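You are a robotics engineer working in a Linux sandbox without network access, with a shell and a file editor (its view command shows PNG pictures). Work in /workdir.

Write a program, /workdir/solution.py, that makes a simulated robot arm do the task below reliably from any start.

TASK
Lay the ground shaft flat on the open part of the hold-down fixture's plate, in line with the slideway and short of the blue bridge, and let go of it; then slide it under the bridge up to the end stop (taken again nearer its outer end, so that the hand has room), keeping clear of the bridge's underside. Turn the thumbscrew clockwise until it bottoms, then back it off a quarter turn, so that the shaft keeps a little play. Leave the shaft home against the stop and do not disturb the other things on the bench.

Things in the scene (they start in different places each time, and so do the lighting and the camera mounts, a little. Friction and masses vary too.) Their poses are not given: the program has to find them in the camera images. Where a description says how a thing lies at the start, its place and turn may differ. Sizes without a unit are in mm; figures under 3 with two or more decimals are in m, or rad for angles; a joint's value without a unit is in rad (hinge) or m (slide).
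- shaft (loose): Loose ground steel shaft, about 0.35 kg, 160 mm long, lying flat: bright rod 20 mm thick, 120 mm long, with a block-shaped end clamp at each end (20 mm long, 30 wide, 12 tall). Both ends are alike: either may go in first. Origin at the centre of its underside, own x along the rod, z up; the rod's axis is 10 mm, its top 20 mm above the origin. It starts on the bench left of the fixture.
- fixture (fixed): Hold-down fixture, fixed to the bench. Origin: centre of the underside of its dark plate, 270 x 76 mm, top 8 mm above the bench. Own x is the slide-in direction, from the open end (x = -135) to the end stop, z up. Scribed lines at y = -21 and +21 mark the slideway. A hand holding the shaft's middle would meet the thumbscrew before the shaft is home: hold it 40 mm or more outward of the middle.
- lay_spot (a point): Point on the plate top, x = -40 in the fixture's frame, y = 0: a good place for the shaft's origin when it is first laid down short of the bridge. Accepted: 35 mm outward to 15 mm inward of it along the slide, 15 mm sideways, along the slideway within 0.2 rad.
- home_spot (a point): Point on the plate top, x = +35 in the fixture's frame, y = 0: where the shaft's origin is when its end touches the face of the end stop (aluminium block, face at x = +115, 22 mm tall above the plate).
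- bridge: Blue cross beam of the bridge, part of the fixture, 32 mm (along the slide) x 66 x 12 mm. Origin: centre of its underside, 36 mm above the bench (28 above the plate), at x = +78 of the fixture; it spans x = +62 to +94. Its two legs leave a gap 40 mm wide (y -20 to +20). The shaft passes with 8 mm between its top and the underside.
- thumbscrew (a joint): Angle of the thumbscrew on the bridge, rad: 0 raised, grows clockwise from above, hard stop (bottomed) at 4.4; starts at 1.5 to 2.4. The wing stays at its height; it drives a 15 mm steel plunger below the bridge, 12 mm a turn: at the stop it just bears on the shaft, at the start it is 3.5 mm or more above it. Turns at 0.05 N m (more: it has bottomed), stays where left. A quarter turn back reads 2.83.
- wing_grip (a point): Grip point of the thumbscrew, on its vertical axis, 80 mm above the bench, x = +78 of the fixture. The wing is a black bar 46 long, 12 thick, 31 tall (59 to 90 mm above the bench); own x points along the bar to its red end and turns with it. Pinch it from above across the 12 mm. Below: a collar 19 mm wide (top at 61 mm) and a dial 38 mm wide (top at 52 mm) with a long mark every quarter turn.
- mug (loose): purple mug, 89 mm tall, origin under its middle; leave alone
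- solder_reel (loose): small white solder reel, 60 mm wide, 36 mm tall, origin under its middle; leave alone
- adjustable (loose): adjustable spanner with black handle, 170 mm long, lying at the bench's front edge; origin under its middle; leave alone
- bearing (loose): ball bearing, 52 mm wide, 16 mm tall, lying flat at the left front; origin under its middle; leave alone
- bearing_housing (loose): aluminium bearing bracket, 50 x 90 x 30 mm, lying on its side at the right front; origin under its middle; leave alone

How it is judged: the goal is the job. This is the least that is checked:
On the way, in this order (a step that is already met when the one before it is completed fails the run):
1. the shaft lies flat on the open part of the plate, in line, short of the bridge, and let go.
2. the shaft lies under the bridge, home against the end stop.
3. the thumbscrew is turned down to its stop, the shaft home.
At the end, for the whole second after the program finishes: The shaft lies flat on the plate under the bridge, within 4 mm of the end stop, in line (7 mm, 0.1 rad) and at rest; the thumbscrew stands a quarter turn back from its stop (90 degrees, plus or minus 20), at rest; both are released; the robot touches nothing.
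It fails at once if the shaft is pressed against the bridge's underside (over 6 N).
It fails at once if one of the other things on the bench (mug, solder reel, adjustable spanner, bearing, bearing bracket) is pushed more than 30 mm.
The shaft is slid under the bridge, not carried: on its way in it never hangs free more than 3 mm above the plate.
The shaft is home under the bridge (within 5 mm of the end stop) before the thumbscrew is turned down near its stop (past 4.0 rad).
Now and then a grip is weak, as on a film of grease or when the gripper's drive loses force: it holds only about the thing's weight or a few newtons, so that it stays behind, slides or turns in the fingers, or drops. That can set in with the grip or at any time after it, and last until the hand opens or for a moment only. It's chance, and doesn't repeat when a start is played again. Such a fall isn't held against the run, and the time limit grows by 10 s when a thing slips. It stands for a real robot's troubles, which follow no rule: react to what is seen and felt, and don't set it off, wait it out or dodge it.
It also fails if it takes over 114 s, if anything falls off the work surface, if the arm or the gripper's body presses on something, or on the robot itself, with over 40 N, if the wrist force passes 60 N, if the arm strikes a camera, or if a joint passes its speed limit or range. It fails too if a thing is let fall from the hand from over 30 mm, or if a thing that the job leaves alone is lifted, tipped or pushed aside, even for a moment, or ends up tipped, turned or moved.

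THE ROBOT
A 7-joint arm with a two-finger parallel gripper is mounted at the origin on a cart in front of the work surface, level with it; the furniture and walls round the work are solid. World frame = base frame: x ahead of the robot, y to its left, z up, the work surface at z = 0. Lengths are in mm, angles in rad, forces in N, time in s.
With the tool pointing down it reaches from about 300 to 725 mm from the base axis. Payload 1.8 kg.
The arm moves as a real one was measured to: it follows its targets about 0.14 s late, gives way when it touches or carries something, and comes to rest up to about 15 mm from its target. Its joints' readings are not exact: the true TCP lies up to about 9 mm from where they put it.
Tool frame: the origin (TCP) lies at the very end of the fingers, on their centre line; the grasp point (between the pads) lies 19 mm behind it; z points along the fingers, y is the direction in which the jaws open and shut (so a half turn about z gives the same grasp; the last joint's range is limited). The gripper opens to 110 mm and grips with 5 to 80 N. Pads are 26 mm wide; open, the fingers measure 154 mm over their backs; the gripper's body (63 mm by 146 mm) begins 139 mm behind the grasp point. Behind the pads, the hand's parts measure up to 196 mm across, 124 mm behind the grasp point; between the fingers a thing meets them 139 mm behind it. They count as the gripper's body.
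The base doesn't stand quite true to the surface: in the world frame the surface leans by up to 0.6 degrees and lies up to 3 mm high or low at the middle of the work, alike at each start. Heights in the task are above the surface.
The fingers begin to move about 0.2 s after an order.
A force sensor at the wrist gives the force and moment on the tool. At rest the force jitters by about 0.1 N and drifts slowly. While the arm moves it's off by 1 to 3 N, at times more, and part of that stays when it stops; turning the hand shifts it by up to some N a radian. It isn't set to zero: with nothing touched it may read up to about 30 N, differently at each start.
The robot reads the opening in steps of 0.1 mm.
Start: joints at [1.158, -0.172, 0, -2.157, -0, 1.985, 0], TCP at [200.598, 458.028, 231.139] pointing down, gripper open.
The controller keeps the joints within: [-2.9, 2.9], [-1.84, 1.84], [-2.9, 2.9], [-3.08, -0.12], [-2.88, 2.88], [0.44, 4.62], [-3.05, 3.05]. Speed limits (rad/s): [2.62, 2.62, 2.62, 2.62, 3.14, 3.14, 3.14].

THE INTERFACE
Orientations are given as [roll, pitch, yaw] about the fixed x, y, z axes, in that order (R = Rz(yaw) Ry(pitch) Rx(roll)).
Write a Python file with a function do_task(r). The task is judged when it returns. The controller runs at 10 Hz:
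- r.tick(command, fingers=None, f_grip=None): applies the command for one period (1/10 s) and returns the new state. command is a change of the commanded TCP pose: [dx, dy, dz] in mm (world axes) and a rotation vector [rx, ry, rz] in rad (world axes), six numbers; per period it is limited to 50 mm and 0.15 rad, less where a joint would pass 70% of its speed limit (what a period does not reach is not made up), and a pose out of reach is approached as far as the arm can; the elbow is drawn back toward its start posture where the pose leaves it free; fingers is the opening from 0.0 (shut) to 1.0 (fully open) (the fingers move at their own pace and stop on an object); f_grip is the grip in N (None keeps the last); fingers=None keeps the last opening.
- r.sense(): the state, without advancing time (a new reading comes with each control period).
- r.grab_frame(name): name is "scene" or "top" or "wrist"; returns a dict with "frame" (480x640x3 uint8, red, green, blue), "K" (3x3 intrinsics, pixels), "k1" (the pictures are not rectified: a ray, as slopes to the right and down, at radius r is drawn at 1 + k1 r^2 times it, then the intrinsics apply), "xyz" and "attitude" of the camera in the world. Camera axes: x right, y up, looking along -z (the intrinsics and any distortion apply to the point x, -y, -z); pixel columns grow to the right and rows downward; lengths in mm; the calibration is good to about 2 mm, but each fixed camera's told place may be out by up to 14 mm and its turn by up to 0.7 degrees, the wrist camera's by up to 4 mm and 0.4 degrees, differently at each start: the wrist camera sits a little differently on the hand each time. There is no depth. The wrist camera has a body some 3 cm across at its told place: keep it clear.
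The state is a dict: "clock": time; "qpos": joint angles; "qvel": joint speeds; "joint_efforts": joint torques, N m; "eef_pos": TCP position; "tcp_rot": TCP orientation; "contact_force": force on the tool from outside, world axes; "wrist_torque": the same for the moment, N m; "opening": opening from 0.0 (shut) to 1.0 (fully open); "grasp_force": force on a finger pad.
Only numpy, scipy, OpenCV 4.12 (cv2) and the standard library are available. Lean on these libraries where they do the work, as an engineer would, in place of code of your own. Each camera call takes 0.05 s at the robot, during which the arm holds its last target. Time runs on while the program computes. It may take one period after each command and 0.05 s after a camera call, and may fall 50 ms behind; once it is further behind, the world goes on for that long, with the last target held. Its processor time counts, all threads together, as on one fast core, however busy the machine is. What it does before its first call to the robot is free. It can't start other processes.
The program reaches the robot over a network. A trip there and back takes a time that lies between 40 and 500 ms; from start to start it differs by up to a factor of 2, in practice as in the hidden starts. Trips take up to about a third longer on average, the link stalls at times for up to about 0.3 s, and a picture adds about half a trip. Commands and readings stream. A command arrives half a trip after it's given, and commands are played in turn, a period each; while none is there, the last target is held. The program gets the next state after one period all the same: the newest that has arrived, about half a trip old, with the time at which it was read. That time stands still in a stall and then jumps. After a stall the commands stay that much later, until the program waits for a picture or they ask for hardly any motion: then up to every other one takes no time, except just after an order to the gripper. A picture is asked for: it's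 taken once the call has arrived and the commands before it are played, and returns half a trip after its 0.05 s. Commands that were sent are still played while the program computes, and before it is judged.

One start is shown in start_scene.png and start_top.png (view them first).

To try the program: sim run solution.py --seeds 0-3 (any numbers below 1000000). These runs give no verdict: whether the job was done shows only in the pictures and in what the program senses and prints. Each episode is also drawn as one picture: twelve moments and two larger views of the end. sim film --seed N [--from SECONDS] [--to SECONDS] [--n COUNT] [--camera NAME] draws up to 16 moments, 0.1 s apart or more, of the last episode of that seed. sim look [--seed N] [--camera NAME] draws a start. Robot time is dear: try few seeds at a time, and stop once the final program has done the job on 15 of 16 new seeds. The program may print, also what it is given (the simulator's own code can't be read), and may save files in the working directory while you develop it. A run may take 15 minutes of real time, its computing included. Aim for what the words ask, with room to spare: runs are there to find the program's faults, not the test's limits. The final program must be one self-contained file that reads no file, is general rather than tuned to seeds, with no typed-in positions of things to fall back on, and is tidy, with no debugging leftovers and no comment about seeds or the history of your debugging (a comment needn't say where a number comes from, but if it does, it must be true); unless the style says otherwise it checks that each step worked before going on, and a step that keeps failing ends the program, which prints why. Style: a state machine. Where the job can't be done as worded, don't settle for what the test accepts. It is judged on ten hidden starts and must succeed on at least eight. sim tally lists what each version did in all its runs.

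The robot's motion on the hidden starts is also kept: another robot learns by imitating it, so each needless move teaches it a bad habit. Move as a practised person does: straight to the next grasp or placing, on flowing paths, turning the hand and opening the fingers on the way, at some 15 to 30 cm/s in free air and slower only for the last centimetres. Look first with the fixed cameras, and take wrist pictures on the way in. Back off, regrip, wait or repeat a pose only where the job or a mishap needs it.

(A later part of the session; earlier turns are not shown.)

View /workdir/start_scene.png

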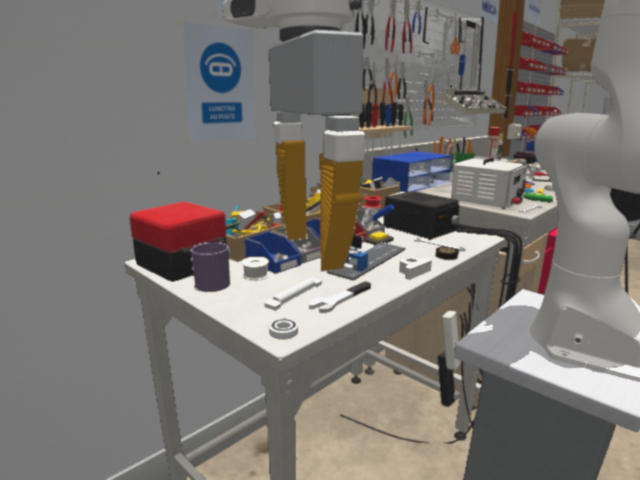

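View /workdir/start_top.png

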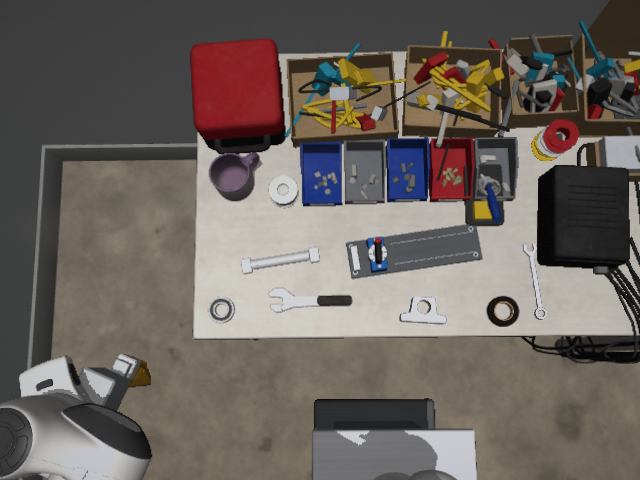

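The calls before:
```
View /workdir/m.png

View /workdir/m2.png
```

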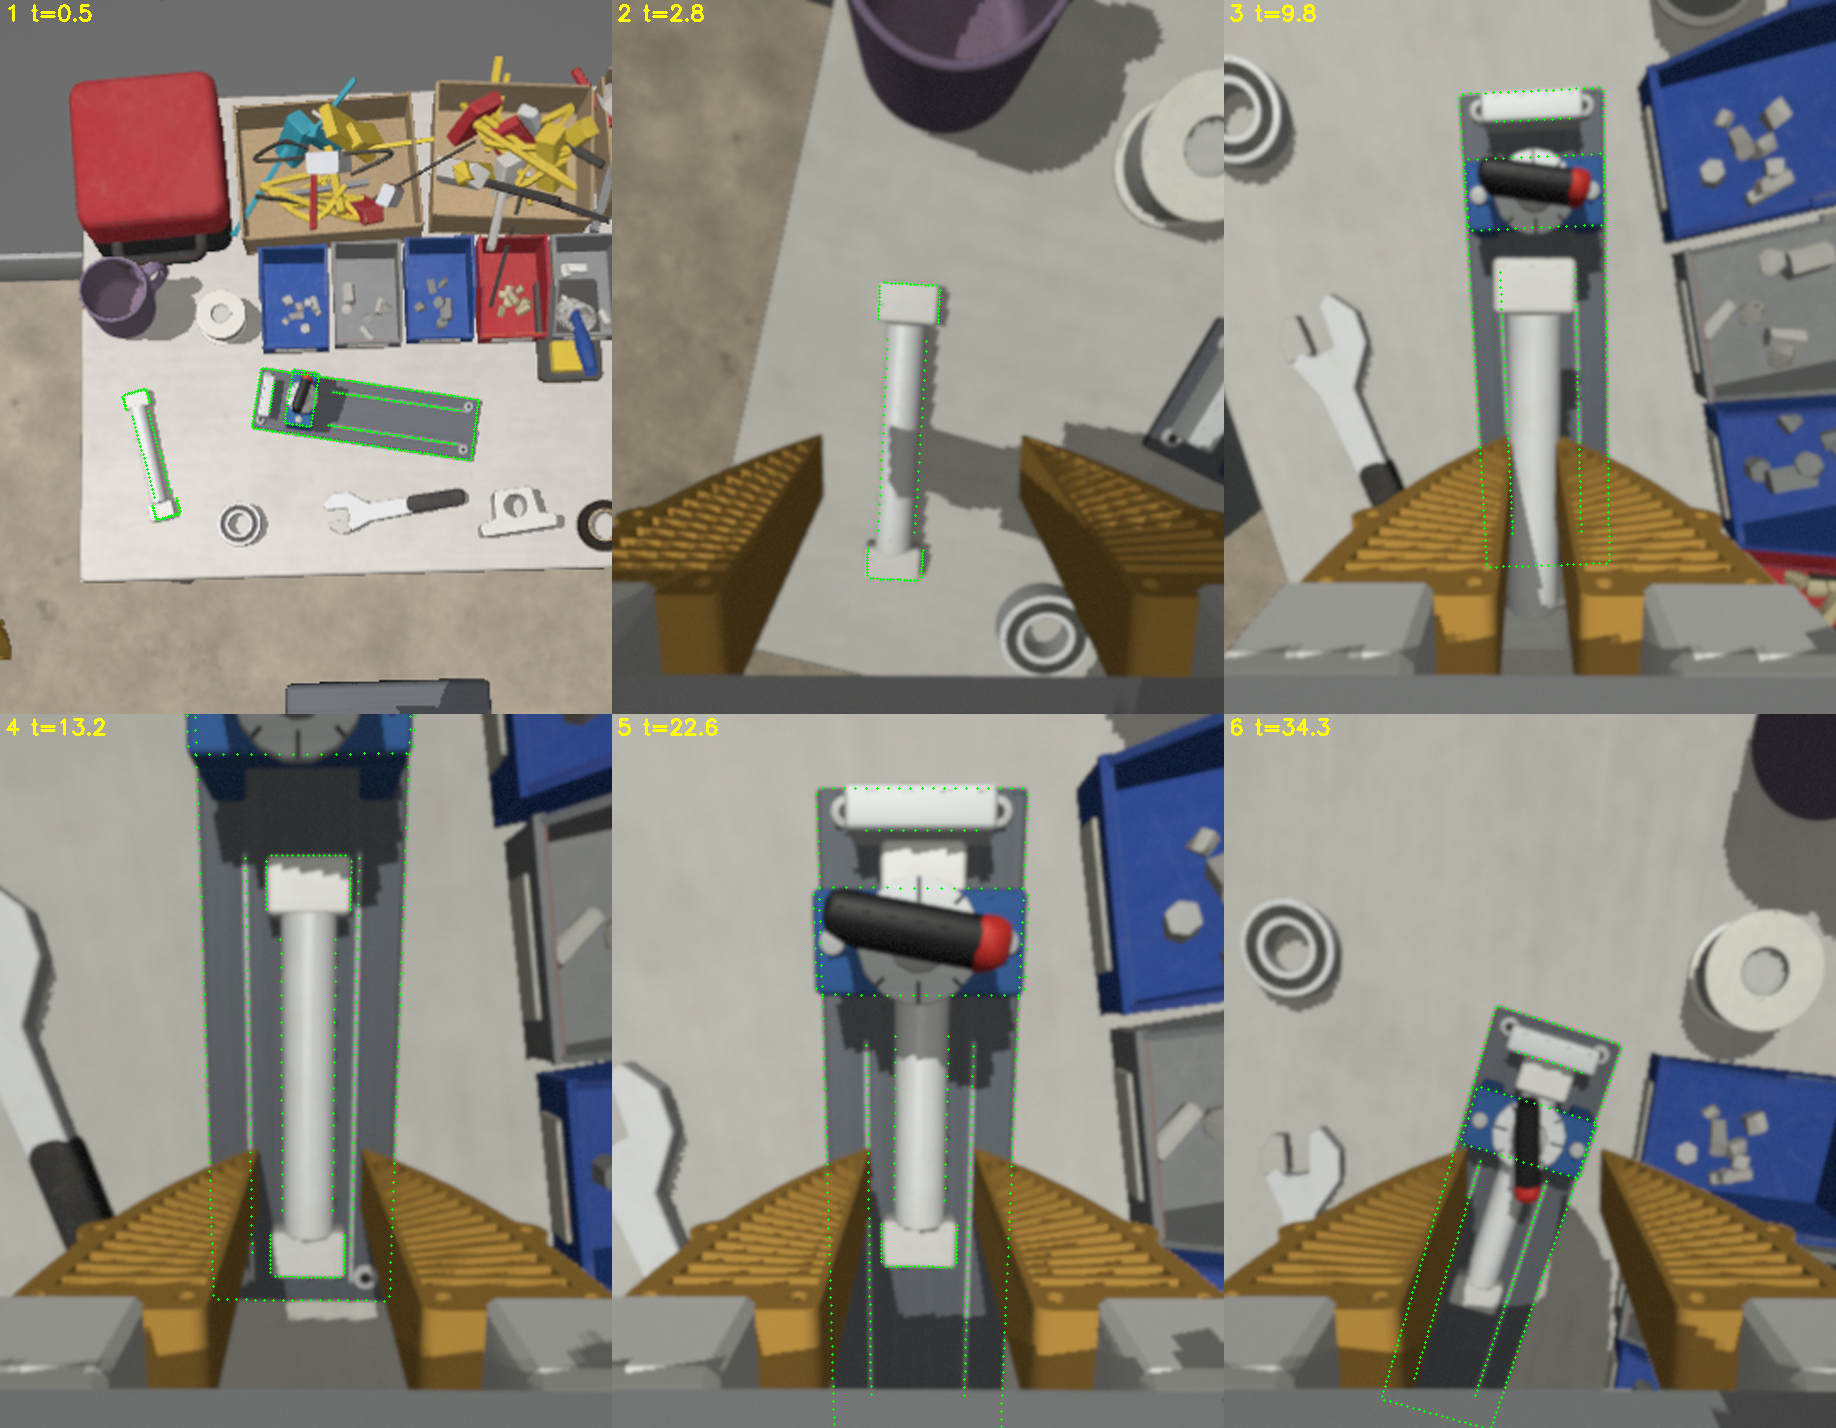

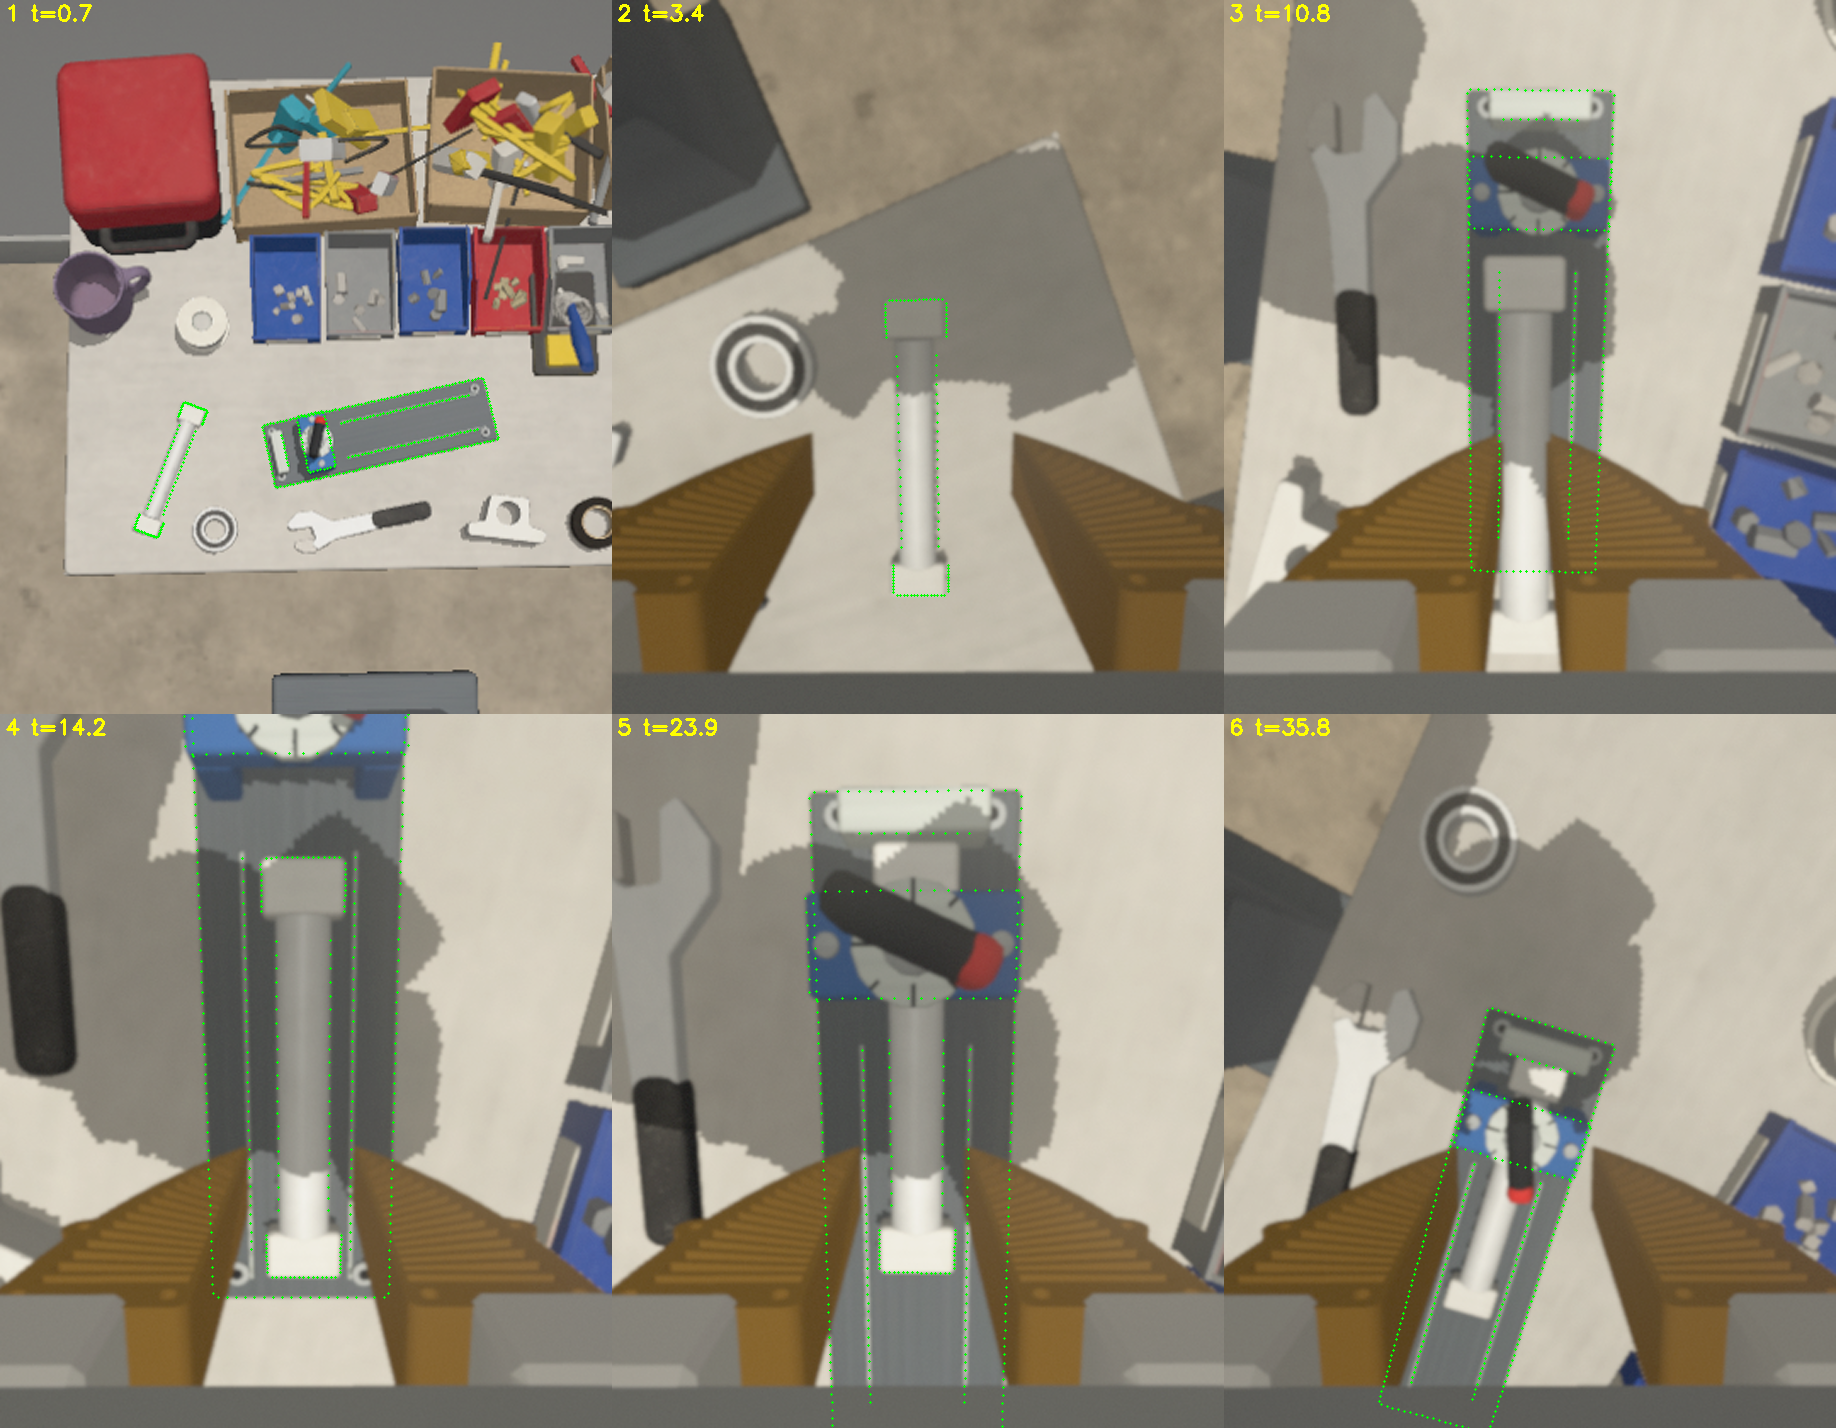

